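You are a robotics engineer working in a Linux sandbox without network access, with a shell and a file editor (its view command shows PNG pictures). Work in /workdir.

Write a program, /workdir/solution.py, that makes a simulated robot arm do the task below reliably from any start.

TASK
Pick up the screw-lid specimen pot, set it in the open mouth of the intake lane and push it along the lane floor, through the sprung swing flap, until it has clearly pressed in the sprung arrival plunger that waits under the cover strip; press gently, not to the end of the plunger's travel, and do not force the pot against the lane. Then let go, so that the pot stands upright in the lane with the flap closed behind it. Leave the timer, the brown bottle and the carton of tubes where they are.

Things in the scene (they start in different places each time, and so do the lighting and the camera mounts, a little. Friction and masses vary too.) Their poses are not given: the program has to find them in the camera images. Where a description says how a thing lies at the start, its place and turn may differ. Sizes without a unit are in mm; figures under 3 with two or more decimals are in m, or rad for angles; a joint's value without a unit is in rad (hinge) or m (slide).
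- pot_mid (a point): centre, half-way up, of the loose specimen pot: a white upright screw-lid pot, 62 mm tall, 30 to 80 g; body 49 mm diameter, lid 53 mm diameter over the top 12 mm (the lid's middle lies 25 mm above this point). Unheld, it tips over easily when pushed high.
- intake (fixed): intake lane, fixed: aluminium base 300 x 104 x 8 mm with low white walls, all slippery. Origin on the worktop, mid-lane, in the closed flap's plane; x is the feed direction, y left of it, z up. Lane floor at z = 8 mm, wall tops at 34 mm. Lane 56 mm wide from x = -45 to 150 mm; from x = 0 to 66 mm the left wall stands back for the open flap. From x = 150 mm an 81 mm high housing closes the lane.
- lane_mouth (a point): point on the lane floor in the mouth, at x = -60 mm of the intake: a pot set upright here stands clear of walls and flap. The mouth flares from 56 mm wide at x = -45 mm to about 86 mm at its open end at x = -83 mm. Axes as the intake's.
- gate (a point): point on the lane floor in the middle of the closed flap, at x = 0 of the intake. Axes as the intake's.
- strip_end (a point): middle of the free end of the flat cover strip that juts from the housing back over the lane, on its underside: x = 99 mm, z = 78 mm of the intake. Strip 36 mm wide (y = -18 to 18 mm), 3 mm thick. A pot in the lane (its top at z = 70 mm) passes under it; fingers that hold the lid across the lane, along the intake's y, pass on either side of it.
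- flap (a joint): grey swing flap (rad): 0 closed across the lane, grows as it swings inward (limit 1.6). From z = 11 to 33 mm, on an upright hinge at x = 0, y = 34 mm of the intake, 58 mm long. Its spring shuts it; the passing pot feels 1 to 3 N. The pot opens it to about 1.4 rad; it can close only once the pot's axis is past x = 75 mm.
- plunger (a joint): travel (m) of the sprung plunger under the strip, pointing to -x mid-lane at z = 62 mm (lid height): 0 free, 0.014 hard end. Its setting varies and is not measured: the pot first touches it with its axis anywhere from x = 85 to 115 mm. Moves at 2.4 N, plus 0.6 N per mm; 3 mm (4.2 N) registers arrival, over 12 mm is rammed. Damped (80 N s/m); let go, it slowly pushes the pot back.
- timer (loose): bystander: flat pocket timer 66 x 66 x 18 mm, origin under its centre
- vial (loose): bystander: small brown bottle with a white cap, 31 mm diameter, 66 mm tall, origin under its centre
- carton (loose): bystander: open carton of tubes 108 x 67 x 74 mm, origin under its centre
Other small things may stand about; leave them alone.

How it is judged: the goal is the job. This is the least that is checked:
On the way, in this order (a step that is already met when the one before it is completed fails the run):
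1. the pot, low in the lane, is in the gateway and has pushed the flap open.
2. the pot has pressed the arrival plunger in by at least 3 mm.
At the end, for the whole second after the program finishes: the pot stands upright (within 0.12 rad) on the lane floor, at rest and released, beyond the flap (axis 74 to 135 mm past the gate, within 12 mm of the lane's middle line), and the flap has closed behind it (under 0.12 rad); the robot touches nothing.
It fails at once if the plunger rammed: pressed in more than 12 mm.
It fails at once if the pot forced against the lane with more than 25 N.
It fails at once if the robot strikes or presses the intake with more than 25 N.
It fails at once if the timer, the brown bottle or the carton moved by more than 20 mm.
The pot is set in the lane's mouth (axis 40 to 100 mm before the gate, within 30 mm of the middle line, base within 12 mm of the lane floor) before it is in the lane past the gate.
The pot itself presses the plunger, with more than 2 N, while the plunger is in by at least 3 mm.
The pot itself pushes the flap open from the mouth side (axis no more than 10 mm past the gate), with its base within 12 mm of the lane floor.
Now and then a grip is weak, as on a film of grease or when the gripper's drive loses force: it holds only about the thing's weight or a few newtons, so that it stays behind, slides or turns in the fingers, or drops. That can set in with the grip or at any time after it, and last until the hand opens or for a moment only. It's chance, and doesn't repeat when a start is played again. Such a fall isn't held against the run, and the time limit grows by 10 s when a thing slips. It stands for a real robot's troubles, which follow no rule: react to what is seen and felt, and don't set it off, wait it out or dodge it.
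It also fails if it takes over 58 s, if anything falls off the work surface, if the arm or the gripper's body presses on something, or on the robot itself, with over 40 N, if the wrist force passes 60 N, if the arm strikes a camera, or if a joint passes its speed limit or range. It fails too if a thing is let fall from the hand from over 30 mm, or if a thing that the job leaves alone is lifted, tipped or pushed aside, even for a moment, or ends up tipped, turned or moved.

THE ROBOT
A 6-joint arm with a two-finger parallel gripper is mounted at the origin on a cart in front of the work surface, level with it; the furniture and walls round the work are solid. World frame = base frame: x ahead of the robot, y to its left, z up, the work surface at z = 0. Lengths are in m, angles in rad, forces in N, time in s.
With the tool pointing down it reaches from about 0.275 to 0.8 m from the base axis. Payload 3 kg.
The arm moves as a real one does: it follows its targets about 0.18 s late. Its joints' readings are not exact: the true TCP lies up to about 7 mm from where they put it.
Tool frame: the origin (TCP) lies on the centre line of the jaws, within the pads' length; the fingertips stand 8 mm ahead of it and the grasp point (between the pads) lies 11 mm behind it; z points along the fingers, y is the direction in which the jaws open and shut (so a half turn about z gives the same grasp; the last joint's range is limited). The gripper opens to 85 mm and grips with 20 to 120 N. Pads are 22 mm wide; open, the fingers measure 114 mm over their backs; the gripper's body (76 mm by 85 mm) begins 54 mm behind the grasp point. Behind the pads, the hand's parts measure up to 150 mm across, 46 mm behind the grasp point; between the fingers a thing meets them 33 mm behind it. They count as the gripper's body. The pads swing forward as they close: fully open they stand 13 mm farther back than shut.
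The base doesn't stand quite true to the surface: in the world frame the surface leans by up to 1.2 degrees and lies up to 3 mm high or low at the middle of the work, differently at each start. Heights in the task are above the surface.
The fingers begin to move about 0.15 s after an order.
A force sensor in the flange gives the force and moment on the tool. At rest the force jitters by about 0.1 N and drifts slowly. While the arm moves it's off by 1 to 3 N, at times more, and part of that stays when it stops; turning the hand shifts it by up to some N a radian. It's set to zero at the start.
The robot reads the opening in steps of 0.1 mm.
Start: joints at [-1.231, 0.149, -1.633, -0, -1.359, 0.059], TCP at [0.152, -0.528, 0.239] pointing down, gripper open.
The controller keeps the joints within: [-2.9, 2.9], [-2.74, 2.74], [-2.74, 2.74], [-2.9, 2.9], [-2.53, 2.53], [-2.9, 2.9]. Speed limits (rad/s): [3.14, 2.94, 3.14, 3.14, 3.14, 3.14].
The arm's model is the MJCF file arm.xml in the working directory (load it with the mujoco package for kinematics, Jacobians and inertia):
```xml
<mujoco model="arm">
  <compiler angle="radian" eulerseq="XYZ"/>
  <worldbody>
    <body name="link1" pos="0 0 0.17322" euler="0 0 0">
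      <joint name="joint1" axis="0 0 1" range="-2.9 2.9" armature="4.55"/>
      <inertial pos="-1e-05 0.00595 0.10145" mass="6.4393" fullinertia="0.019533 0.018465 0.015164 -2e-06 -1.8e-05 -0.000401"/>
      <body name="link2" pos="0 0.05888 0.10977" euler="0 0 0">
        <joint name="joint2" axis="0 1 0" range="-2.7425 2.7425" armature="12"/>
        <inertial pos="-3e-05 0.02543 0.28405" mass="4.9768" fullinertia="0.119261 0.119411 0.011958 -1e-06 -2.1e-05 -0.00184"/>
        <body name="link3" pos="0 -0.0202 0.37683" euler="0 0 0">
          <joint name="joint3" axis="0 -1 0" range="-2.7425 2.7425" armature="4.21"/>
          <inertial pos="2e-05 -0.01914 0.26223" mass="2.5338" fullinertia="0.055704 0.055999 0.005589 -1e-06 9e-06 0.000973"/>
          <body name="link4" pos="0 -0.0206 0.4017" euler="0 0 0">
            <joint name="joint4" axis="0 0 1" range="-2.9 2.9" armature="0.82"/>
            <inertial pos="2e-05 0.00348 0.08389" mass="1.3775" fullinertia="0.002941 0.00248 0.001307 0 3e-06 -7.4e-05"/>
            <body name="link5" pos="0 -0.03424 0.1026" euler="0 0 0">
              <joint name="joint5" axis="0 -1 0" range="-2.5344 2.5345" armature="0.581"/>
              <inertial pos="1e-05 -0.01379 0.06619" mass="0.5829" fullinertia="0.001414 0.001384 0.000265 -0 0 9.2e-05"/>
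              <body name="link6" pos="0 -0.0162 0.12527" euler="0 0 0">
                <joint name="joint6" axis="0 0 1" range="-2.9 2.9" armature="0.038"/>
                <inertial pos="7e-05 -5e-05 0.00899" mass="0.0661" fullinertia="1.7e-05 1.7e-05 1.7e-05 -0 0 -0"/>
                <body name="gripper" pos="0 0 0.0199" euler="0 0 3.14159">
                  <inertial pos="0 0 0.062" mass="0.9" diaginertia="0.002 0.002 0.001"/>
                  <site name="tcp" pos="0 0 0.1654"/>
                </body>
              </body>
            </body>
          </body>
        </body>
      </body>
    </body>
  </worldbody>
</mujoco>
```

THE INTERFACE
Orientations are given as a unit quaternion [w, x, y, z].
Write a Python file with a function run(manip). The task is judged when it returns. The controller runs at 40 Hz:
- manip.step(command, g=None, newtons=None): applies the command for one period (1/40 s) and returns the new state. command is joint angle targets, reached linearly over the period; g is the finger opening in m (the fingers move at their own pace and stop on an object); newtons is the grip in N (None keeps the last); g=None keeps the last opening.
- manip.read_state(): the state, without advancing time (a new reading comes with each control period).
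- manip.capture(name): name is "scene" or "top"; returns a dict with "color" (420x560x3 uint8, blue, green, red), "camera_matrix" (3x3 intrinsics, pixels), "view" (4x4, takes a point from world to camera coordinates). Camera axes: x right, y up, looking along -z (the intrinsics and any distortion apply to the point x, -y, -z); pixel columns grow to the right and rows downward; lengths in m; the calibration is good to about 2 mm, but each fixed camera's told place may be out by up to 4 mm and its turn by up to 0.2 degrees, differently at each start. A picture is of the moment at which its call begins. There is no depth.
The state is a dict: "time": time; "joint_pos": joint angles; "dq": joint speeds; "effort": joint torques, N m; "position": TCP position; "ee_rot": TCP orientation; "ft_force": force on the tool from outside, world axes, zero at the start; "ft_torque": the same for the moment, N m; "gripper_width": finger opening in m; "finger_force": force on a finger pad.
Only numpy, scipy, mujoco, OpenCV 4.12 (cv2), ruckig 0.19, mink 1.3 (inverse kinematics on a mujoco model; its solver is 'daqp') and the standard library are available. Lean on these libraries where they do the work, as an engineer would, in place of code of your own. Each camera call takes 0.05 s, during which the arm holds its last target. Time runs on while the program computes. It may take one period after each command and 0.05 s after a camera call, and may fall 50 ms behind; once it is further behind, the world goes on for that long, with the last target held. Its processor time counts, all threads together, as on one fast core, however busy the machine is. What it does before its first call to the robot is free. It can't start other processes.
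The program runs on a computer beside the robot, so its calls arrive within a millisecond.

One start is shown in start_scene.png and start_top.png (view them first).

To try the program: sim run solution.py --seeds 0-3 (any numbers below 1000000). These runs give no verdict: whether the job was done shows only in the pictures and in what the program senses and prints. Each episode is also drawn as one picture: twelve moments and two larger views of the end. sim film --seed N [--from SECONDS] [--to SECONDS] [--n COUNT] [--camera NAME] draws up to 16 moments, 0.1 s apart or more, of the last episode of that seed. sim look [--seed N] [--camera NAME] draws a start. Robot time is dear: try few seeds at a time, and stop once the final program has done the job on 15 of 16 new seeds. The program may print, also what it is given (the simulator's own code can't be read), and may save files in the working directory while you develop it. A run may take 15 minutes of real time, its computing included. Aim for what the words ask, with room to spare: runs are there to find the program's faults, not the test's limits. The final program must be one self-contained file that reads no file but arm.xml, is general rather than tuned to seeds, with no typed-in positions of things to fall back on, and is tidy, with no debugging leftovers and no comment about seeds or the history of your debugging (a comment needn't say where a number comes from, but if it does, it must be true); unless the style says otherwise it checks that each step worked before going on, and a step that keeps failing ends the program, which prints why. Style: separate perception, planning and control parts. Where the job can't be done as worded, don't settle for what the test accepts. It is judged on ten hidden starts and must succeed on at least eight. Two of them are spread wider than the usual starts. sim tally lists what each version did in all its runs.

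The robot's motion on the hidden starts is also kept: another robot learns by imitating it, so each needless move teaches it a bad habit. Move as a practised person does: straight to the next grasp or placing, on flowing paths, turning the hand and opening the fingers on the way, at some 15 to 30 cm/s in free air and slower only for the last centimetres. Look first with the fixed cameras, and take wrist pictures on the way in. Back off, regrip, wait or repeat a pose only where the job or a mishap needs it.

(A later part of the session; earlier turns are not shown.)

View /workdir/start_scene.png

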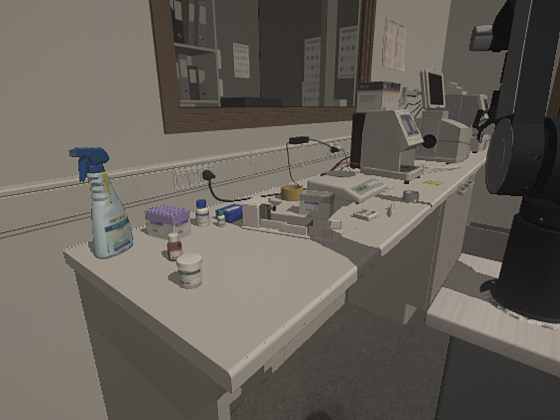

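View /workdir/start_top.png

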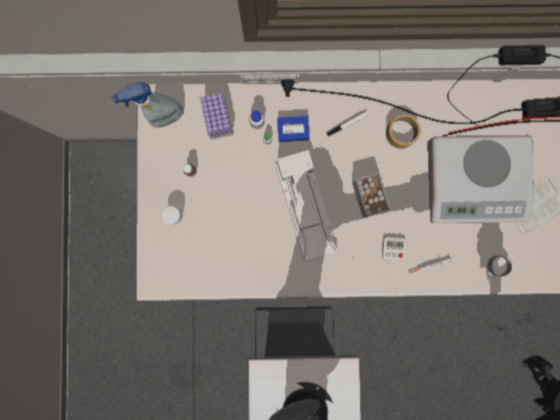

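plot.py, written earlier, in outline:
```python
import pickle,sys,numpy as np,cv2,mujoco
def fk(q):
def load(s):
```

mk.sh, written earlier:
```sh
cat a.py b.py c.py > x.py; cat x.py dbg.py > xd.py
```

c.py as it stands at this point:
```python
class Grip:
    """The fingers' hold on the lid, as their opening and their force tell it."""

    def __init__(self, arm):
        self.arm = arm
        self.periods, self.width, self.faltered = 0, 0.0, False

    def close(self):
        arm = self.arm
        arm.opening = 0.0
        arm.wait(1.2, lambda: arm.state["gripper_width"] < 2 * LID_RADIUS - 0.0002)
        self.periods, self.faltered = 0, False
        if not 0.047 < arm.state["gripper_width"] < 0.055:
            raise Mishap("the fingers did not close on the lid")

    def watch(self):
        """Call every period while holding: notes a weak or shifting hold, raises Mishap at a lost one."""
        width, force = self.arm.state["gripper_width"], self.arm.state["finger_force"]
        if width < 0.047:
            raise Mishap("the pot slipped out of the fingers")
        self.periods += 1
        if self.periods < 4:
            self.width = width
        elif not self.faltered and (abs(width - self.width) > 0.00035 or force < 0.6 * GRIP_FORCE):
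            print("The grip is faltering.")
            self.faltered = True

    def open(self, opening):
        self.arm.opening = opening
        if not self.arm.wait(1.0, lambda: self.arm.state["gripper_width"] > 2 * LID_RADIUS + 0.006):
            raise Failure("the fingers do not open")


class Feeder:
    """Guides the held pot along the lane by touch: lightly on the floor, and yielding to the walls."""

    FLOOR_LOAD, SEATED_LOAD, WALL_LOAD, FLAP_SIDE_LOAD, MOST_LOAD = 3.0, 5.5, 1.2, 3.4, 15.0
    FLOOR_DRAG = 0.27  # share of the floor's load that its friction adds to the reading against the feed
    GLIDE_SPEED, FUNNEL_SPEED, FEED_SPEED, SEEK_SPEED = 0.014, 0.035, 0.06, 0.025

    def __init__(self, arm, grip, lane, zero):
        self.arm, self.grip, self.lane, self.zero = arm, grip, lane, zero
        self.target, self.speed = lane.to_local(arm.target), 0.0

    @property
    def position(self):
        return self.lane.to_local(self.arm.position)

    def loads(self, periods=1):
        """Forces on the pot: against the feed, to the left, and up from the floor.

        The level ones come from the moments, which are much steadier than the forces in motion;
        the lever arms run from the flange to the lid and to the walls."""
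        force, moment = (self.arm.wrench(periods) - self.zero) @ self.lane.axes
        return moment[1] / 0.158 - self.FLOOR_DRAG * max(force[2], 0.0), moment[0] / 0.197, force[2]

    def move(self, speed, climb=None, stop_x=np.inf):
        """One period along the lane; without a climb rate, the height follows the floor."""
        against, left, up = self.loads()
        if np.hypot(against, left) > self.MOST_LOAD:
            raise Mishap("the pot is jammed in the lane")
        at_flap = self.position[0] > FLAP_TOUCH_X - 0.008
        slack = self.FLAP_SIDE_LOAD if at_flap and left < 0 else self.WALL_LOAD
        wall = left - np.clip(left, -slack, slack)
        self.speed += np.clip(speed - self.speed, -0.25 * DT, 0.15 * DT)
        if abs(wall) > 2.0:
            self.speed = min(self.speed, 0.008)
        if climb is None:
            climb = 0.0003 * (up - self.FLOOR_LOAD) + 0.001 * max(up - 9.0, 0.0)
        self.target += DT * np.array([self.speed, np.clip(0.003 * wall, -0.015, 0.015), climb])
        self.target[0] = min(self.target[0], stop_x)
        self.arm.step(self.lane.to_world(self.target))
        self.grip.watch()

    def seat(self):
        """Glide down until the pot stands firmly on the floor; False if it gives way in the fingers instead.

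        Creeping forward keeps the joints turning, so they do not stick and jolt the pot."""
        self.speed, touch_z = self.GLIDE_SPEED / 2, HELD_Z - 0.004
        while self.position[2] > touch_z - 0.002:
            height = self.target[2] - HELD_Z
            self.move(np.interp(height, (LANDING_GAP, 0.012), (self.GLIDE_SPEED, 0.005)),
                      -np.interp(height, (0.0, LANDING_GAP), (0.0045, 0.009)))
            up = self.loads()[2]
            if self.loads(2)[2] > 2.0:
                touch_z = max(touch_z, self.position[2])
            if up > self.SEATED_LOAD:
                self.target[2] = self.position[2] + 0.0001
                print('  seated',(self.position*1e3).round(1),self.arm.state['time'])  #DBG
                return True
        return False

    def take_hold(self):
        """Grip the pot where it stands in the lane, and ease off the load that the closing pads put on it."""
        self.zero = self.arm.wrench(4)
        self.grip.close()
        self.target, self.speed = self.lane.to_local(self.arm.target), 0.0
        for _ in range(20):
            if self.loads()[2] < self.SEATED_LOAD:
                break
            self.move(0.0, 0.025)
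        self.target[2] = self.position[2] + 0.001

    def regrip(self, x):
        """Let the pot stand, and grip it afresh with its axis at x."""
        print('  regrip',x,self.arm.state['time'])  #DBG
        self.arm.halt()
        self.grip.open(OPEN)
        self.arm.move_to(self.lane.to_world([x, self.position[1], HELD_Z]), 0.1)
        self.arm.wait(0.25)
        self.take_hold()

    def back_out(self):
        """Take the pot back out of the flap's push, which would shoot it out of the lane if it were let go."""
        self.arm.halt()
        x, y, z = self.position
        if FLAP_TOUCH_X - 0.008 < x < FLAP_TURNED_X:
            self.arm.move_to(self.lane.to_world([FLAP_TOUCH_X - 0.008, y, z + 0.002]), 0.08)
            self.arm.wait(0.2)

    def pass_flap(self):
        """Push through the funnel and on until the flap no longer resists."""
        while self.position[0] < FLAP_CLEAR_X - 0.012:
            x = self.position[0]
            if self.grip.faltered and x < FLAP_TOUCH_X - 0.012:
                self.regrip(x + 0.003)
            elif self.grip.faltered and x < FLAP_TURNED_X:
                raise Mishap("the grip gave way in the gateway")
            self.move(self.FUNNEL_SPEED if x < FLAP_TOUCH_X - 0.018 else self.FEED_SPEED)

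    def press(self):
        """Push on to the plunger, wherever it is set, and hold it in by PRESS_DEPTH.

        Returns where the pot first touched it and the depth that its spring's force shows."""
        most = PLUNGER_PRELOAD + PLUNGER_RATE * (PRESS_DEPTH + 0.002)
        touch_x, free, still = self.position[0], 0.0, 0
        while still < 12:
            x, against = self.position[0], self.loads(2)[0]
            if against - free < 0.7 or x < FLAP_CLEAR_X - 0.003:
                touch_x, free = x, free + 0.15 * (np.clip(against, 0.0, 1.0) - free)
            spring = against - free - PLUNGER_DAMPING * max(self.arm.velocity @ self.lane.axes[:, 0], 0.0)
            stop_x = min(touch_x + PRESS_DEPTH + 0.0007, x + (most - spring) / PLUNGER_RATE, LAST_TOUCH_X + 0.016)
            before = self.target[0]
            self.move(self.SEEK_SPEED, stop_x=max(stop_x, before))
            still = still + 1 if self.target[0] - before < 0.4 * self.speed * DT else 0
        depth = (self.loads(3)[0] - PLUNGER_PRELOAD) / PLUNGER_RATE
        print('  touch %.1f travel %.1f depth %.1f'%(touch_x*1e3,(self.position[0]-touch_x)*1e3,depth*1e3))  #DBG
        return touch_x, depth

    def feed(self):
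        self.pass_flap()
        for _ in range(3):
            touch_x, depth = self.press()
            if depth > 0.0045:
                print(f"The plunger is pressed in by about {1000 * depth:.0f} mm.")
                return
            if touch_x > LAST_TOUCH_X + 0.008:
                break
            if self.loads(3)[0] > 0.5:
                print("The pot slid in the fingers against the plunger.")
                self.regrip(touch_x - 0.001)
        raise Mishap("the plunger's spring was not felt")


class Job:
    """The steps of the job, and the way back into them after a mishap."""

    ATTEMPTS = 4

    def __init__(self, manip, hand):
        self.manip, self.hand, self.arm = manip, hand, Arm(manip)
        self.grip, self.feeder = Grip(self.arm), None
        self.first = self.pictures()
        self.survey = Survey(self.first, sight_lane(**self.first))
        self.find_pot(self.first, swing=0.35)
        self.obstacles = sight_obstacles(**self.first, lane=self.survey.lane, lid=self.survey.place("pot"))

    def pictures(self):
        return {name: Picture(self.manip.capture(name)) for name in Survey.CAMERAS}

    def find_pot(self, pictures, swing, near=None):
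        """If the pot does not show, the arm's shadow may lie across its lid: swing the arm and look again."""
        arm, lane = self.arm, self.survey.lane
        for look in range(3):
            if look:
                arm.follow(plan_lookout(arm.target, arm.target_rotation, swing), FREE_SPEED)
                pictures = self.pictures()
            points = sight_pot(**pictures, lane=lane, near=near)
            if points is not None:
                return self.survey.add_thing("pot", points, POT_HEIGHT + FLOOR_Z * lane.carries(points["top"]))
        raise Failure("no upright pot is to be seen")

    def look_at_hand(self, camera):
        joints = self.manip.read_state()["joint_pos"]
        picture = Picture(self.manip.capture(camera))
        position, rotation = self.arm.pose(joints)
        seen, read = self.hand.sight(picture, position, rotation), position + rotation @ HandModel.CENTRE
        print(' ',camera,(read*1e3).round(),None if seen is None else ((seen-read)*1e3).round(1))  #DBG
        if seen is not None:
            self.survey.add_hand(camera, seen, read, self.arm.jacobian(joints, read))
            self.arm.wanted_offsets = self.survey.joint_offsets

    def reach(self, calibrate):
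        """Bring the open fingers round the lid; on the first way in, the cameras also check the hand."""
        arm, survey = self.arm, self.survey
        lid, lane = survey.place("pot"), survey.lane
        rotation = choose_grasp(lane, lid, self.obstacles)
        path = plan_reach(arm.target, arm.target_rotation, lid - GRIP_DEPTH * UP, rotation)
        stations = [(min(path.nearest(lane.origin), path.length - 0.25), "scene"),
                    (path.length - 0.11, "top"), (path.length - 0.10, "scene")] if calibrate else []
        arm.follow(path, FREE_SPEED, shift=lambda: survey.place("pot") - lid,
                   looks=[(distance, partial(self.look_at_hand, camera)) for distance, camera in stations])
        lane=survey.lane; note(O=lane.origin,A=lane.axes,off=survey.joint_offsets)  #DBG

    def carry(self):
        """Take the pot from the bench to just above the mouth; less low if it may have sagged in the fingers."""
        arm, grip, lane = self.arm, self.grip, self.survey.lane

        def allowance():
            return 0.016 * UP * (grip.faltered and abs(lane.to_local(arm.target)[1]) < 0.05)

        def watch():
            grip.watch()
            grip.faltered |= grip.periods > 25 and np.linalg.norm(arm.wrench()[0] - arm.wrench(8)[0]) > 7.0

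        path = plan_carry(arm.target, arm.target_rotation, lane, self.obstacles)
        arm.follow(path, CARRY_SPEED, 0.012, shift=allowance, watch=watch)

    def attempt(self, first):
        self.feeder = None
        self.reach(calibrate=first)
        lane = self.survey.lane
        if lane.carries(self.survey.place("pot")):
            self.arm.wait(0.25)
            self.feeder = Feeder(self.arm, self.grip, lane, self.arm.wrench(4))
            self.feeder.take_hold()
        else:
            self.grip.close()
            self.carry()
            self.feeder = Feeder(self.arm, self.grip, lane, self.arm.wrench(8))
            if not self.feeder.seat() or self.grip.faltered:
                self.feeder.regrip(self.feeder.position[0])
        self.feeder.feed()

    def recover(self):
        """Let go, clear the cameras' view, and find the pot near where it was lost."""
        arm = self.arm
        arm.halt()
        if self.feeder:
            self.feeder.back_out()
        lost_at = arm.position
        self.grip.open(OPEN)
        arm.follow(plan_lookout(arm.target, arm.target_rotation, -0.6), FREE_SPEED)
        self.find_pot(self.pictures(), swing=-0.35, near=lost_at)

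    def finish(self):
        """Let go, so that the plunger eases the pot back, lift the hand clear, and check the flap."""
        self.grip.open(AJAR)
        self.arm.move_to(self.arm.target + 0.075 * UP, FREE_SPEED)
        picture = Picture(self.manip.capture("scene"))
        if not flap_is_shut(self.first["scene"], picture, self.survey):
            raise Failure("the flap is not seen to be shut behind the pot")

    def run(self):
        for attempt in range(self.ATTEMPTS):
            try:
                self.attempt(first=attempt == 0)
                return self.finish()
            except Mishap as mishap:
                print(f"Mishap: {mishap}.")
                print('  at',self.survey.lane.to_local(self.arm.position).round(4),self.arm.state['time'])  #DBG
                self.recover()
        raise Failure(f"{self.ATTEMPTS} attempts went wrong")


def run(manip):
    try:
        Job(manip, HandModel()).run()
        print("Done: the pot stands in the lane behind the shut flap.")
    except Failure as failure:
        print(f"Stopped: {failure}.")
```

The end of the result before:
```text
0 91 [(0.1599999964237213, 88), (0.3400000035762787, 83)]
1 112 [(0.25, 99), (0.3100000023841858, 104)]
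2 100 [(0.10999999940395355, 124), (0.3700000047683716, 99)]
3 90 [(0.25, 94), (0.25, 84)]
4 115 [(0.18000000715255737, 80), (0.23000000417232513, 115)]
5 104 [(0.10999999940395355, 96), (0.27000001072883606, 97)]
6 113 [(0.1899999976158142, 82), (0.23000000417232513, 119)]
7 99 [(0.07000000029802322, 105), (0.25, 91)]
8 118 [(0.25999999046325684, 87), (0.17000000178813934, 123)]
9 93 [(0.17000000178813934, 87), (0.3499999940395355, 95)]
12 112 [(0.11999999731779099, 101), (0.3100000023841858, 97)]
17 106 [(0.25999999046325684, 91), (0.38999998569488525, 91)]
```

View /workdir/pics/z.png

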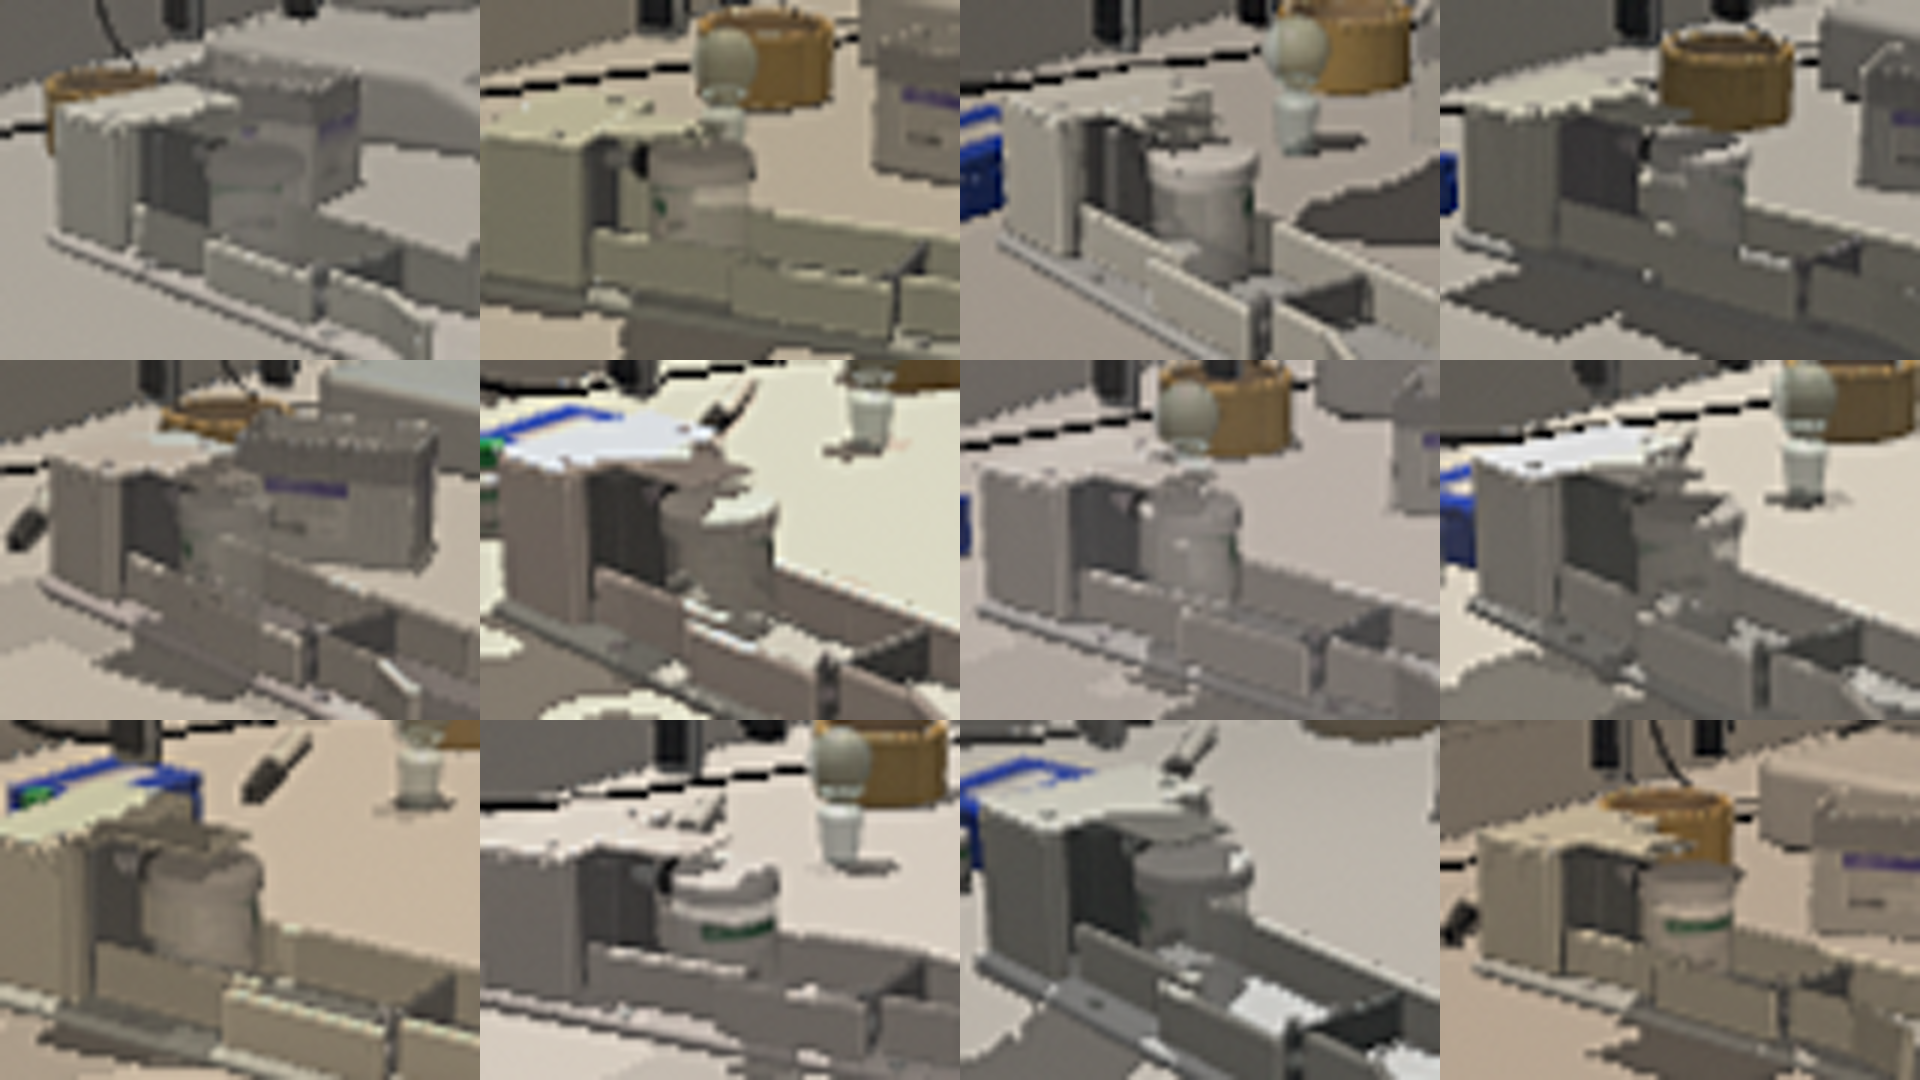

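```bash
cd /workdir; python - <<'E'
from plot import *
for s in (0,2,3,4,5,7,8,9,12,17):
    d,L=load(s);x=L['p'][:,0];i0=np.argmax((abs(L['p'][:,1])<3)&(L['p'][:,2]<60)&(L['ff']>10));f=L['f']-L['f'][i0:i0+8].mean(0);m=L['m']-L['m'][i0:i0+8].mean(0)
    k=(L['ff']>10)&(abs(L['p'][:,1])<4)&(((x>-72)&(x<-30))|((x>80)&(m[:,1]<.45)))&(L['p'][:,2]<60)&(abs(m[:,0])<.2)
    print(s,k.sum(),'mu %.2f'%-np.polyfit(f[k,2],f[k,0],1)[0],'M/Fz/.158 %.2f'%(np.polyfit(f[k,2],m[k,1],1)[0]/.158),'Fz sd %.1f'%f[k,2].std())
E
sim film --seed 5 --from 12 --to 14.4 --n 4 --camera scene
```

```text
0 68 mu 0.14 M/Fz/.158 0.19 Fz sd 1.3
2 93 mu 0.23 M/Fz/.158 0.26 Fz sd 2.7
3 83 mu 0.18 M/Fz/.158 0.20 Fz sd 2.8
4 84 mu 0.21 M/Fz/.158 0.22 Fz sd 1.3
5 90 mu 0.19 M/Fz/.158 0.21 Fz sd 2.2
7 59 mu 0.13 M/Fz/.158 0.20 Fz sd 1.9
8 153 mu 0.15 M/Fz/.158 0.16 Fz sd 2.0
9 84 mu 0.26 M/Fz/.158 0.24 Fz sd 1.7
12 99 mu 0.23 M/Fz/.158 0.25 Fz sd 2.3
17 86 mu 0.20 M/Fz/.158 0.23 Fz sd 2.1
picture: /workdir/pics/part_1_5.png
```

View /workdir/pics/part_1_5.png

```bash
cd /workdir; sed -i 's/FLOOR_DRAG = 0.27/FLOOR_DRAG = 0.23/' c.py; sh mk.sh; grep -v '#DBG' x.py > solution.py; cat solution.py
```

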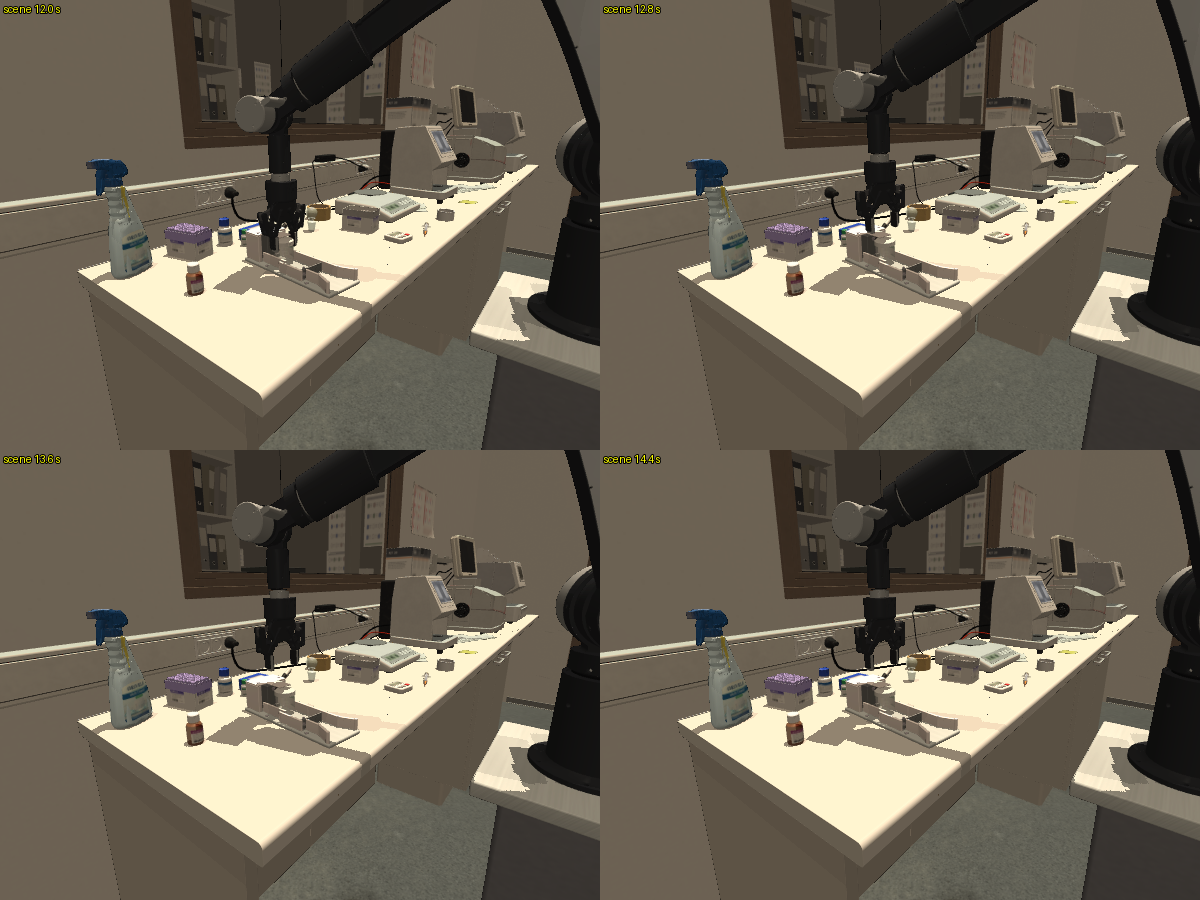

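```text
"""Feed the specimen pot through the intake lane's flap until it presses the arrival plunger.

Perception  finds the lane, the pot and the robot's own hand in the two fixed cameras, and
            estimates their places together with the small errors of cameras and joints.
Planning    turns those places into rounded, jerk-limited paths.
Control     follows the paths, guides the pot along the lane by touch, checks each step and
            takes a fresh hold when the grip fails.
"""
from dataclasses import dataclass
from functools import cached_property, partial

import cv2
import mink
import mujoco
import numpy as np
from ruckig import InputParameter, Ruckig, Trajectory
from scipy.fft import fft2, ifft2
from scipy.linalg import null_space
from scipy.optimize import minimize
from scipy.spatial.distance import cdist
from scipy.spatial.transform import Rotation

cv2.setNumThreads(1)

# Geometry of the job (m); lane figures are in the intake's frame.
POT_HEIGHT, LID_HEIGHT = 0.062, 0.012
LID_RADIUS, BODY_RADIUS = 0.0265, 0.0245
FLOOR_Z, WALL_Z, HOUSING_Z = 0.008, 0.034, 0.081
FLAP_TOUCH_X, FLAP_CLEAR_X, LAST_TOUCH_X = -0.026, 0.075, 0.115  # of the pot's axis
FLAP_TURNED_X = 0.025  # from here on the flap pushes the pot sideways rather than back
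PLUNGER_PRELOAD, PLUNGER_RATE, PLUNGER_DAMPING = 2.4, 600.0, 80.0
UP = np.array([0.0, 0.0, 1.0])

DT = 1 / 40
OPEN, AJAR = 0.085, 0.070
GRIP_FORCE = 20.0  # ample for the pot, and light enough to yield if the pot meets a wall
GRIP_DEPTH = 0.017  # of the TCP below the lid's top: the pads then cover the lid and clear the walls
FREE_SPEED, CARRY_SPEED = 0.29, 0.22
SWING_RADIUS = 0.41  # long moves keep this far from the base axis
HELD_Z = FLOOR_Z + POT_HEIGHT - GRIP_DEPTH  # of the TCP, with the held pot on the lane floor
LANDING_X, LANDING_GAP = -0.081, 0.0075  # where the slow glide on to the lane floor begins
PRESS_DEPTH = 0.0075  # midway between registering arrival and ramming


class Failure(Exception):
    """The job cannot be completed; the message says why."""


class Mishap(Exception):
    """A step went wrong, and the pot has to be found and gripped afresh."""


def rot_z(yaw):
    c, s = np.cos(yaw), np.sin(yaw)
    return np.array([[c, -s, 0.0], [s, c, 0.0], [0.0, 0.0, 1.0]])


def unit(v):
    return v / (np.linalg.norm(v, axis=-1, keepdims=True) + 1e-12)


# =============================================================================
# Perception
# =============================================================================

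class Picture:
    """One camera picture with its projection and an oriented edge measure."""

    def __init__(self, shot):
        self.color = shot["color"]
        self.K = np.asarray(shot["camera_matrix"], float)
        view = np.asarray(shot["view"], float)
        self.R = np.diag([1.0, -1.0, -1.0]) @ view[:3, :3]
        self.eye = -view[:3, :3].T @ view[:3, 3]

    @cached_property
    def log(self):
        return cv2.GaussianBlur(np.log(self.color.astype(np.float32) + 20.0), (0, 0), 0.6)

    @cached_property
    def derivatives(self):
        orders = [(1, 0, 1 / 8), (0, 1, 1 / 8), (2, 0, 1 / 4), (1, 1, 1 / 4), (0, 2, 1 / 4)]
        return [cv2.Sobel(self.log, cv2.CV_32F, dx, dy, scale=k) for dx, dy, k in orders]

    def project(self, points):
        q = (points - self.eye) @ (self.K @ self.R).T
        return q[..., :2] / q[..., 2:]

    @staticmethod
    def sample(image, pixels):
        grid = np.ascontiguousarray(pixels.reshape(-1, pixels.shape[-2], 2), np.float32)
        values = cv2.remap(image, grid, None, cv2.INTER_LINEAR, borderMode=cv2.BORDER_REPLICATE)
        return values.reshape(pixels.shape[:-1] + image.shape[2:])

    def edge_terms(self, points, tangents):
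        """Per model point, the picture's slope across the edge, its slope along it and its curvature across it."""
        pixels = self.project(points)
        along = unit(self.project(points + 1e-3 * tangents) - pixels).astype(np.float32)
        nx, ny = -along[..., 1:], along[..., :1]
        gx, gy, gxx, gxy, gyy = (self.sample(d, pixels) for d in self.derivatives)
        terms = nx * gx + ny * gy, ny * gx - nx * gy, nx * nx * gxx + 2 * nx * ny * gxy + ny * ny * gyy
        return [np.sqrt(np.mean(term ** 2, axis=-1)) for term in terms]

    def edge_strength(self, points, tangents):
        """0..1 for each model point: how clearly a step or thin line runs along its tangent."""
        step, sideways, line = self.edge_terms(points, tangents)
        return np.hypot(step, line) / (np.hypot(step, line) + 2 * sideways + 0.03)

    def edge_agreement(self, points, tangents):
        """How well the picture's edge directions follow a model's, whatever their contrast; 0 by chance."""
        step, sideways, _ = self.edge_terms(points, tangents)
        return np.mean((step - sideways) / (step + sideways + 0.004), axis=-1)


class PlanView:
    """A picture resampled on a level plane over the arm's reach, as a field of edge directions."""

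    CELL = 0.0035
    XS, YS = 0.2 + CELL * np.arange(200), CELL * np.arange(-180, 180)

    def __init__(self, picture, height):
        x, y = np.meshgrid(self.XS, self.YS)
        self.points = np.stack([x, y, np.full_like(x, height)], axis=-1)
        self.in_reach = (np.hypot(x, y) > 0.25) & (np.hypot(x, y) < 0.8)
        self.plan = picture.sample(picture.log, picture.project(self.points))
        gx, gy = (cv2.Sobel(self.plan, cv2.CV_32F, dx, 1 - dx, scale=1 / 8) for dx in (1, 0))
        mean = np.full((1, 3), 1 / 3, np.float32)
        xx, xy, yy = (cv2.GaussianBlur(cv2.transform(g, mean), (0, 0), 0.7) for g in (gx * gx, gx * gy, gy * gy))
        self.spectrum = fft2(((yy - xx) - 2j * xy) / (xx + yy + 0.008 ** 2))

    def match(self, points, tangents, count, allowed=True):
        """The best places for an outline given about its centre, as (score, point) pairs."""
        cols, rows = np.round(points[:, :2].T / self.CELL).astype(int)
        template = np.zeros_like(self.spectrum)
        np.add.at(template, (rows, cols), (tangents[:, 0] + 1j * tangents[:, 1]) ** 2 / len(points))
        scores = np.where(self.in_reach & allowed, ifft2(self.spectrum * fft2(template).conj()).real, -1)
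        found = []
        for _ in range(count):
            _, score, _, (col, row) = cv2.minMaxLoc(scores)
            found.append((score, self.points[row, col]))
            cv2.circle(scores, (col, row), 5, -1.0, -1)
        return found

    def plain(self, radius, tolerance=0.2):
        """Mask of the places round which the picture is of one even colour."""
        size = 2 * round(radius / self.CELL) + 1
        disc = cv2.getStructuringElement(cv2.MORPH_ELLIPSE, (size, size))
        return cv2.morphologyEx(self.plan, cv2.MORPH_GRADIENT, disc).max(axis=2) < tolerance


def box(x0, x1, y0, y1):
    return [(x0, y0), (x1, y0), (x1, y1), (x0, y1)]


class LaneModel:
    """The intake as upright convex prisms (anticlockwise outline, bottom, top, in mm)."""

    CENTRE = np.array([0.060, 0.0, WALL_Z])
    ENDS = {"mouth": np.array([-0.05, 0.0, WALL_Z]), "housing": np.array([0.17, 0.0, WALL_Z])}
    PRISMS = [
        (box(-90, 210, -52, 52), 0, 8),
        (box(-45, 150, -35, -28), 8, 34),
        (box(-45, -5, 28, 35), 8, 34),
        (box(-4, 70, 41, 48), 8, 34),
        (box(62, 150, 28, 35), 8, 34),
        ([(-83, 43), (-45, 28), (-43, 35), (-80.5, 49.5)], 8, 34),
        ([(-83, -43), (-80.5, -49.5), (-43, -35), (-45, -28)], 8, 34),
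        (box(-1.5, 1.5, -24, 34), 11, 33),
        (box(150, 206, -48, 48), 8, 81),
        (box(99, 150, -18, 18), 78, 81),
    ]

    def __init__(self):
        points, tangents, self.solids = [], [], []
        for outline, bottom, top in self.PRISMS:
            low, high = (np.c_[outline, np.full(4, z)] / 1000 for z in (bottom, top))
            sides = unit(np.cross(np.roll(low, -1, axis=0) - low, UP))
            normals = np.vstack([sides, UP, -UP])
            self.solids.append((normals, np.sum(normals * np.vstack([low, high[:1], low[:1]]), axis=1)))
            for starts, ends in ((high, np.roll(high, -1, axis=0)), (low, np.roll(low, -1, axis=0)), (low, high)):
                for a, b in zip(starts, ends):
                    n = int(np.linalg.norm(b - a) / 0.006)
                    points += [a + (b - a) * (i + 0.5) / n for i in range(n) if n > 1]
                    tangents += [unit(b - a)] * (n if n > 1 else 0)
        self.points, self.tangents = np.array(points), np.array(tangents)

    def edges_seen_from(self, eye):
        """Edge points (about the centre) and tangents that are not hidden from an eye in the lane's frame."""
        rays = unit(eye - self.points)
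        hidden = np.zeros(len(rays), bool)
        for normals, offsets in self.solids:
            rate = rays @ normals.T + 1e-9
            reach = (offsets - 2e-4 - self.points @ normals.T) / rate
            enter = np.where(rate < 0, reach, 0.0).max(axis=1)
            hidden |= enter < np.where(rate > 0, reach, np.inf).min(axis=1)
        return self.points[~hidden] - self.CENTRE, self.tangents[~hidden]

    def edges(self, picture, centre, yaw):
        """The edges that show in a picture, about the centre and in world axes."""
        turn = rot_z(yaw)
        points, tangents = self.edges_seen_from((picture.eye - centre) @ turn + self.CENTRE)
        return points @ turn.T, tangents @ turn.T

    def rims(self, picture, centre, yaw):
        """The rims of the top faces, as edges() gives them, directed so that the light side is on the left."""
        points, tangents = self.edges(picture, centre, yaw)
        x, y, z = np.round(1000 * (points @ rot_z(yaw) + self.CENTRE).T)
        flap, base = z == 33, (z == 8) & ((np.abs(y) == 52) | (x == 210) | (x == -90))
        keep = (np.abs(tangents[:, 2]) < 0.5) & (flap | base | (z == 34) | (z == 81))
        return points[keep], np.where(flap[:, None], -tangents, tangents)[keep]


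def circle(radius, count):
    angle = np.linspace(0, 2 * np.pi, count, endpoint=False)
    radial = np.c_[np.cos(angle), np.sin(angle), np.zeros(count)]
    return radius * radial, np.cross(UP, radial)


def pot_edges(picture, lid):
    """Side-view edges of the upright pot, about the middle of its lid's top face."""
    rim, along = circle(LID_RADIUS, 40)
    side = unit(np.cross(UP, picture.eye - lid))
    near = rim @ np.cross(side, UP) > 0.3 * LID_RADIUS
    flanks = [sign * side * (LID_RADIUS if depth < LID_HEIGHT else BODY_RADIUS) - depth * UP
              for sign in (-1, 1) for depth in np.arange(0.002, POT_HEIGHT - 0.015, 0.004)]
    return (np.vstack([rim, rim[near] - LID_HEIGHT * UP, flanks]),
            np.vstack([along, along[near], np.tile(UP, (len(flanks), 1))]))


def soften(contrast):
    """Keep a few strong edges from outweighing many faint ones."""
    return contrast / np.sqrt(np.abs(contrast) + 0.03)


def lid_likeness(picture, lids):
    """How well each point passes for the middle of a plain disc that is brighter than its surround."""
    rim = picture.project(lids + circle(LID_RADIUS - 0.0005, 32)[0])
    middle = picture.project(lids)
    outward = unit(np.roll(rim, 1, axis=-2) - np.roll(rim, -1, axis=-2))[..., ::-1] * [1, -1]
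    outward *= np.sign(np.sum(outward * (rim - middle), axis=-1, keepdims=True))
    outside, inside, inner, face = (picture.sample(picture.log, pixels) for pixels in (
        rim + 0.8 * outward, rim - 0.8 * outward, rim - 1.8 * outward, (rim + middle) / 2))
    contrast = (inside - outside).mean(axis=-1)
    blemish = np.minimum(np.abs(inner - face), 0.2)  # along each spoke, so that a shadow's edge costs little
    tint = np.ptp(face.mean(axis=-2), axis=-1)
    return soften(contrast).mean(axis=-1) - 3 * blemish.mean(axis=(-1, -2)) - np.maximum(tint - 0.25, 0)


def align(picture, fitness, centre, reach, turns=(), grid=1.0):
    """Slide a model across the line of sight to the best fitness(centres, turn): (score, centre, turn).

    A search over the reach (in steps of grid pixels) and over the turns, if any, starts a simplex search."""
    sight = unit(centre - picture.eye)
    right = unit(np.cross(picture.R[1], sight))
    pixel = np.linalg.norm(centre - picture.eye) / picture.K[0, 0]
    basis = pixel * np.array([right, np.cross(sight, right)])
    count = np.ceil(reach / pixel / grid)
    span = grid * np.arange(-count, count + 1)
    shifts = np.stack(np.meshgrid(span, span), axis=-1).reshape(-1, 2)
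    scores = np.array([fitness((centre + shifts @ basis)[:, None], turn) for turn in turns or [0.0]])
    row, col = np.unravel_index(scores.argmax(), scores.shape)
    turn_unit = 0.015
    start = np.r_[shifts[col], [turns[row] / turn_unit] if turns else []]

    def pose(v):
        return centre + v[:2] @ basis, turn_unit * v[2] if turns else 0.0

    def cost(v):
        place, turn = pose(v)
        return -fitness(place[None, None], turn)[0]

    simplex = np.vstack([start, start + 0.6 * grid * np.eye(len(start))])
    fit = minimize(cost, start, method="Nelder-Mead",
                   options=dict(initial_simplex=simplex, xatol=0.04, fatol=1e-2, maxfev=120))
    return (-fit.fun, *pose(fit.x))


def edge_fitness(picture, edges, axis=UP):
    """A fitness for align(): the strength of the picture's edges under a model that turns about an axis."""
    def fitness(centres, turn):
        points, tangents = edges @ cv2.Rodrigues(turn * axis)[0].T
        return picture.edge_strength(centres + points, tangents).mean(axis=-1)

    edges = np.array(edges)
    return fitness


def rim_fitness(picture, rims):
    """A fitness for align() from above: how much lighter the picture is inside a model's rims than on them."""
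    def fitness(centres, turn):
        points, tangents = rims @ rot_z(turn).T
        inside, rim = (picture.sample(grey, picture.project(centres + points + inset * np.cross(UP, tangents)))
                       for inset in (0.003, -0.0007))
        return np.mean(soften(inside - rim), axis=-1)

    rims, grey = np.array(rims), np.log(picture.color.mean(axis=2, dtype=np.float32) + 20.0)
    return fitness


class HandModel:
    """The fully open hand as convex parts in the tool frame, for finding its dark outline."""

    CENTRE = np.array([0.0, 0.0, -0.045])
    # half-width along x, then the outline in (y, z); mm, mirrored for the other finger
    FINGER = [
        (11.0, box(42.7, 50, -43, -5)),
        (10.0, box(43, 57, -56, -12)),
        (13.0, [(43, -52), (73, -52), (75, -57), (73, -60), (43, -60)]),
        (13.0, [(62, -57), (75, -57), (67, -108), (56, -108)]),
        (13.5, [(43, -54), (52, -61), (19, -100), (9, -93)]),
        (18.0, [(33, -66), (42, -73), (19, -100), (9, -93)]),
        (10.0, box(30, 64, -110, -99)),
    ]

    def __init__(self):
        self.fingers = [np.array([(x, side * y, z) for x in (-half, half) for y, z in outline]) / 1000
                        for half, outline in self.FINGER for side in (-1, 1)]
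        rings = [circle(radius, 16)[0] + z * UP for radius, z in ((0.03, -0.075), (0.05, -0.12), (0.05, -0.3))]
< truncated lines 319-666 >
....0, "daqp", damping=1e-6, limits=self.limits), 1.0)
        self.offsets = self.offsets + 0.2 * (self.wanted_offsets - self.offsets)
        self.state = self.manip.step(self.commanded.q - self.offsets, self.opening, GRIP_FORCE)
        position = self.pose(self.state["joint_pos"] + self.offsets)[0]
        self.position, self.velocity = position, (position - self.position) / DT
        self.wrenches.append([self.state["ft_force"], self.state["ft_torque"]])

    def wrench(self, periods=1):
        """Force and moment on the tool, averaged over the last periods."""
        return np.mean(self.wrenches[-periods:], axis=0)

    def move_to(self, position, speed, **options):
        self.follow(Path([self.target, position], [], self.target_rotation, self.target_rotation), speed, **options)

    def halt(self):
        """Come to rest within the distance that the arm is already bound to cover."""
        self.step(self.position + 0.1 * self.velocity)

    def wait(self, seconds, until=lambda: False):
        for _ in range(round(seconds / DT)):
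            self.step()
            if until():
                return True
        return False

    def follow(self, path, speed, end_speed=0.0, looks=(), shift=lambda: 0.0, watch=lambda: None):
        """Run along a path. Each look is (distance, action) and takes a picture on the way; shift
        gives a correction that is blended into the path; watch is called after every period."""
        timing, looks = path.timing(speed, end_speed), sorted(looks, key=lambda look: look[0])
        clock, blended, since_look = 0.0, np.zeros(3), 9
        while clock < timing.duration:
            clock += DT
            since_look += 1
            due = looks and since_look > 4 and timing.at_time(clock)[0][0] >= looks[0][0]
            clock += DT * bool(due)  # the target is held during a picture: lead before it, catch up after
            position, rotation = path.pose(timing.at_time(min(clock, timing.duration))[0][0])
            blended += 0.2 * (shift() - blended)
            self.step(position + blended, rotation)
            watch()
            if due:
                looks.pop(0)[1]()
                clock, since_look = min(clock + DT, timing.duration - 1e-6), 0


class Grip:
    """The fingers' hold on the lid, as their opening and their force tell it."""

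    def __init__(self, arm):
        self.arm = arm
        self.periods, self.width, self.faltered = 0, 0.0, False

    def close(self):
        arm = self.arm
        arm.opening = 0.0
        arm.wait(1.2, lambda: arm.state["gripper_width"] < 2 * LID_RADIUS - 0.0002)
        self.periods, self.faltered = 0, False
        if not 0.047 < arm.state["gripper_width"] < 0.055:
            raise Mishap("the fingers did not close on the lid")

    def watch(self):
        """Call every period while holding: notes a weak or shifting hold, raises Mishap at a lost one."""
        width, force = self.arm.state["gripper_width"], self.arm.state["finger_force"]
        if width < 0.047:
            raise Mishap("the pot slipped out of the fingers")
        self.periods += 1
        if self.periods < 4:
            self.width = width
        elif not self.faltered and (abs(width - self.width) > 0.00035 or force < 0.6 * GRIP_FORCE):
            print("The grip is faltering.")
            self.faltered = True

    def open(self, opening):
        self.arm.opening = opening
        if not self.arm.wait(1.0, lambda: self.arm.state["gripper_width"] > 2 * LID_RADIUS + 0.006):
            raise Failure("the fingers do not open")


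class Feeder:
    """Guides the held pot along the lane by touch: lightly on the floor, and yielding to the walls."""

    FLOOR_LOAD, SEATED_LOAD, WALL_LOAD, FLAP_SIDE_LOAD, MOST_LOAD = 3.0, 5.5, 1.2, 3.4, 15.0
    FLOOR_DRAG = 0.23  # share of the floor's load that its friction adds to the reading against the feed
    GLIDE_SPEED, FUNNEL_SPEED, FEED_SPEED, SEEK_SPEED = 0.014, 0.035, 0.06, 0.025

    def __init__(self, arm, grip, lane, zero):
        self.arm, self.grip, self.lane, self.zero = arm, grip, lane, zero
        self.target, self.speed = lane.to_local(arm.target), 0.0

    @property
    def position(self):
        return self.lane.to_local(self.arm.position)

    def loads(self, periods=1):
        """Forces on the pot: against the feed, to the left, and up from the floor.

        The level ones come from the moments, which are much steadier than the forces in motion;
        the lever arms run from the flange to the lid and to the walls."""
        force, moment = (self.arm.wrench(periods) - self.zero) @ self.lane.axes
        return moment[1] / 0.158 - self.FLOOR_DRAG * max(force[2], 0.0), moment[0] / 0.197, force[2]

    def move(self, speed, climb=None, stop_x=np.inf):
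        """One period along the lane; without a climb rate, the height follows the floor."""
        against, left, up = self.loads()
        if np.hypot(against, left) > self.MOST_LOAD:
            raise Mishap("the pot is jammed in the lane")
        at_flap = self.position[0] > FLAP_TOUCH_X - 0.008
        slack = self.FLAP_SIDE_LOAD if at_flap and left < 0 else self.WALL_LOAD
        wall = left - np.clip(left, -slack, slack)
        self.speed += np.clip(speed - self.speed, -0.25 * DT, 0.15 * DT)
        if abs(wall) > 2.0:
            self.speed = min(self.speed, 0.008)
        if climb is None:
            climb = 0.0003 * (up - self.FLOOR_LOAD) + 0.001 * max(up - 9.0, 0.0)
        self.target += DT * np.array([self.speed, np.clip(0.003 * wall, -0.015, 0.015), climb])
        self.target[0] = min(self.target[0], stop_x)
        self.arm.step(self.lane.to_world(self.target))
        self.grip.watch()

    def seat(self):
        """Glide down until the pot stands firmly on the floor; False if it gives way in the fingers instead.

        Creeping forward keeps the joints turning, so they do not stick and jolt the pot."""
        self.speed, touch_z = self.GLIDE_SPEED / 2, HELD_Z - 0.004
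        while self.position[2] > touch_z - 0.002:
            height = self.target[2] - HELD_Z
            self.move(np.interp(height, (LANDING_GAP, 0.012), (self.GLIDE_SPEED, 0.005)),
                      -np.interp(height, (0.0, LANDING_GAP), (0.0045, 0.009)))
            up = self.loads()[2]
            if self.loads(2)[2] > 2.0:
                touch_z = max(touch_z, self.position[2])
            if up > self.SEATED_LOAD:
                self.target[2] = self.position[2] + 0.0001
                return True
        return False

    def take_hold(self):
        """Grip the pot where it stands in the lane, and ease off the load that the closing pads put on it."""
        self.zero = self.arm.wrench(4)
        self.grip.close()
        self.target, self.speed = self.lane.to_local(self.arm.target), 0.0
        for _ in range(20):
            if self.loads()[2] < self.SEATED_LOAD:
                break
            self.move(0.0, 0.025)
        self.target[2] = self.position[2] + 0.001

    def regrip(self, x):
        """Let the pot stand, and grip it afresh with its axis at x."""
        self.arm.halt()
        self.grip.open(OPEN)
        self.arm.move_to(self.lane.to_world([x, self.position[1], HELD_Z]), 0.1)
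        self.arm.wait(0.25)
        self.take_hold()

    def back_out(self):
        """Take the pot back out of the flap's push, which would shoot it out of the lane if it were let go."""
        self.arm.halt()
        x, y, z = self.position
        if FLAP_TOUCH_X - 0.008 < x < FLAP_TURNED_X:
            self.arm.move_to(self.lane.to_world([FLAP_TOUCH_X - 0.008, y, z + 0.002]), 0.08)
            self.arm.wait(0.2)

    def pass_flap(self):
        """Push through the funnel and on until the flap no longer resists."""
        while self.position[0] < FLAP_CLEAR_X - 0.012:
            x = self.position[0]
            if self.grip.faltered and x < FLAP_TOUCH_X - 0.012:
                self.regrip(x + 0.003)
            elif self.grip.faltered and x < FLAP_TURNED_X:
                raise Mishap("the grip gave way in the gateway")
            self.move(self.FUNNEL_SPEED if x < FLAP_TOUCH_X - 0.018 else self.FEED_SPEED)

    def press(self):
        """Push on to the plunger, wherever it is set, and hold it in by PRESS_DEPTH.

        Returns where the pot first touched it and the depth that its spring's force shows."""
        most = PLUNGER_PRELOAD + PLUNGER_RATE * (PRESS_DEPTH + 0.002)
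        touch_x, free, still = self.position[0], 0.0, 0
        while still < 12:
            x, against = self.position[0], self.loads(2)[0]
            if against - free < 0.7 or x < FLAP_CLEAR_X - 0.003:
                touch_x, free = x, free + 0.15 * (np.clip(against, 0.0, 1.0) - free)
            spring = against - free - PLUNGER_DAMPING * max(self.arm.velocity @ self.lane.axes[:, 0], 0.0)
            stop_x = min(touch_x + PRESS_DEPTH + 0.0007, x + (most - spring) / PLUNGER_RATE, LAST_TOUCH_X + 0.016)
            before = self.target[0]
            self.move(self.SEEK_SPEED, stop_x=max(stop_x, before))
            still = still + 1 if self.target[0] - before < 0.4 * self.speed * DT else 0
        depth = (self.loads(3)[0] - PLUNGER_PRELOAD) / PLUNGER_RATE
        return touch_x, depth

    def feed(self):
        self.pass_flap()
        for _ in range(3):
            touch_x, depth = self.press()
            if depth > 0.0045:
                print(f"The plunger is pressed in by about {1000 * depth:.0f} mm.")
                return
            if touch_x > LAST_TOUCH_X + 0.008:
                break
            if self.loads(3)[0] > 0.5:
                print("The pot slid in the fingers against the plunger.")
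                self.regrip(touch_x - 0.001)
        raise Mishap("the plunger's spring was not felt")


class Job:
    """The steps of the job, and the way back into them after a mishap."""

    ATTEMPTS = 4

    def __init__(self, manip, hand):
        self.manip, self.hand, self.arm = manip, hand, Arm(manip)
        self.grip, self.feeder = Grip(self.arm), None
        self.first = self.pictures()
        self.survey = Survey(self.first, sight_lane(**self.first))
        self.find_pot(self.first, swing=0.35)
        self.obstacles = sight_obstacles(**self.first, lane=self.survey.lane, lid=self.survey.place("pot"))

    def pictures(self):
        return {name: Picture(self.manip.capture(name)) for name in Survey.CAMERAS}

    def find_pot(self, pictures, swing, near=None):
        """If the pot does not show, the arm's shadow may lie across its lid: swing the arm and look again."""
        arm, lane = self.arm, self.survey.lane
        for look in range(3):
            if look:
                arm.follow(plan_lookout(arm.target, arm.target_rotation, swing), FREE_SPEED)
                pictures = self.pictures()
            points = sight_pot(**pictures, lane=lane, near=near)
            if points is not None:
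                return self.survey.add_thing("pot", points, POT_HEIGHT + FLOOR_Z * lane.carries(points["top"]))
        raise Failure("no upright pot is to be seen")

    def look_at_hand(self, camera):
        joints = self.manip.read_state()["joint_pos"]
        picture = Picture(self.manip.capture(camera))
        position, rotation = self.arm.pose(joints)
        seen, read = self.hand.sight(picture, position, rotation), position + rotation @ HandModel.CENTRE
        if seen is not None:
            self.survey.add_hand(camera, seen, read, self.arm.jacobian(joints, read))
            self.arm.wanted_offsets = self.survey.joint_offsets

    def reach(self, calibrate):
        """Bring the open fingers round the lid; on the first way in, the cameras also check the hand."""
        arm, survey = self.arm, self.survey
        lid, lane = survey.place("pot"), survey.lane
        rotation = choose_grasp(lane, lid, self.obstacles)
        path = plan_reach(arm.target, arm.target_rotation, lid - GRIP_DEPTH * UP, rotation)
        stations = [(min(path.nearest(lane.origin), path.length - 0.25), "scene"),
                    (path.length - 0.11, "top"), (path.length - 0.10, "scene")] if calibrate else []
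        arm.follow(path, FREE_SPEED, shift=lambda: survey.place("pot") - lid,
                   looks=[(distance, partial(self.look_at_hand, camera)) for distance, camera in stations])

    def carry(self):
        """Take the pot from the bench to just above the mouth; less low if it may have sagged in the fingers."""
        arm, grip, lane = self.arm, self.grip, self.survey.lane

        def allowance():
            return 0.016 * UP * (grip.faltered and abs(lane.to_local(arm.target)[1]) < 0.05)

        def watch():
            grip.watch()
            grip.faltered |= grip.periods > 25 and np.linalg.norm(arm.wrench()[0] - arm.wrench(8)[0]) > 7.0

        path = plan_carry(arm.target, arm.target_rotation, lane, self.obstacles)
        arm.follow(path, CARRY_SPEED, 0.012, shift=allowance, watch=watch)

    def attempt(self, first):
        self.feeder = None
        self.reach(calibrate=first)
        lane = self.survey.lane
        if lane.carries(self.survey.place("pot")):
            self.arm.wait(0.25)
            self.feeder = Feeder(self.arm, self.grip, lane, self.arm.wrench(4))
            self.feeder.take_hold()
        else:
            self.grip.close()
            self.carry()
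            self.feeder = Feeder(self.arm, self.grip, lane, self.arm.wrench(8))
            if not self.feeder.seat() or self.grip.faltered:
                self.feeder.regrip(self.feeder.position[0])
        self.feeder.feed()

    def recover(self):
        """Let go, clear the cameras' view, and find the pot near where it was lost."""
        arm = self.arm
        arm.halt()
        if self.feeder:
            self.feeder.back_out()
        lost_at = arm.position
        self.grip.open(OPEN)
        arm.follow(plan_lookout(arm.target, arm.target_rotation, -0.6), FREE_SPEED)
        self.find_pot(self.pictures(), swing=-0.35, near=lost_at)

    def finish(self):
        """Let go, so that the plunger eases the pot back, lift the hand clear, and check the flap."""
        self.grip.open(AJAR)
        self.arm.move_to(self.arm.target + 0.075 * UP, FREE_SPEED)
        picture = Picture(self.manip.capture("scene"))
        if not flap_is_shut(self.first["scene"], picture, self.survey):
            raise Failure("the flap is not seen to be shut behind the pot")

    def run(self):
        for attempt in range(self.ATTEMPTS):
            try:
                self.attempt(first=attempt == 0)
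                return self.finish()
            except Mishap as mishap:
                print(f"Mishap: {mishap}.")
                self.recover()
        raise Failure(f"{self.ATTEMPTS} attempts went wrong")


def run(manip):
    try:
        Job(manip, HandModel()).run()
        print("Done: the pot stands in the lane behind the shut flap.")
    except Failure as failure:
        print(f"Stopped: {failure}.")
```

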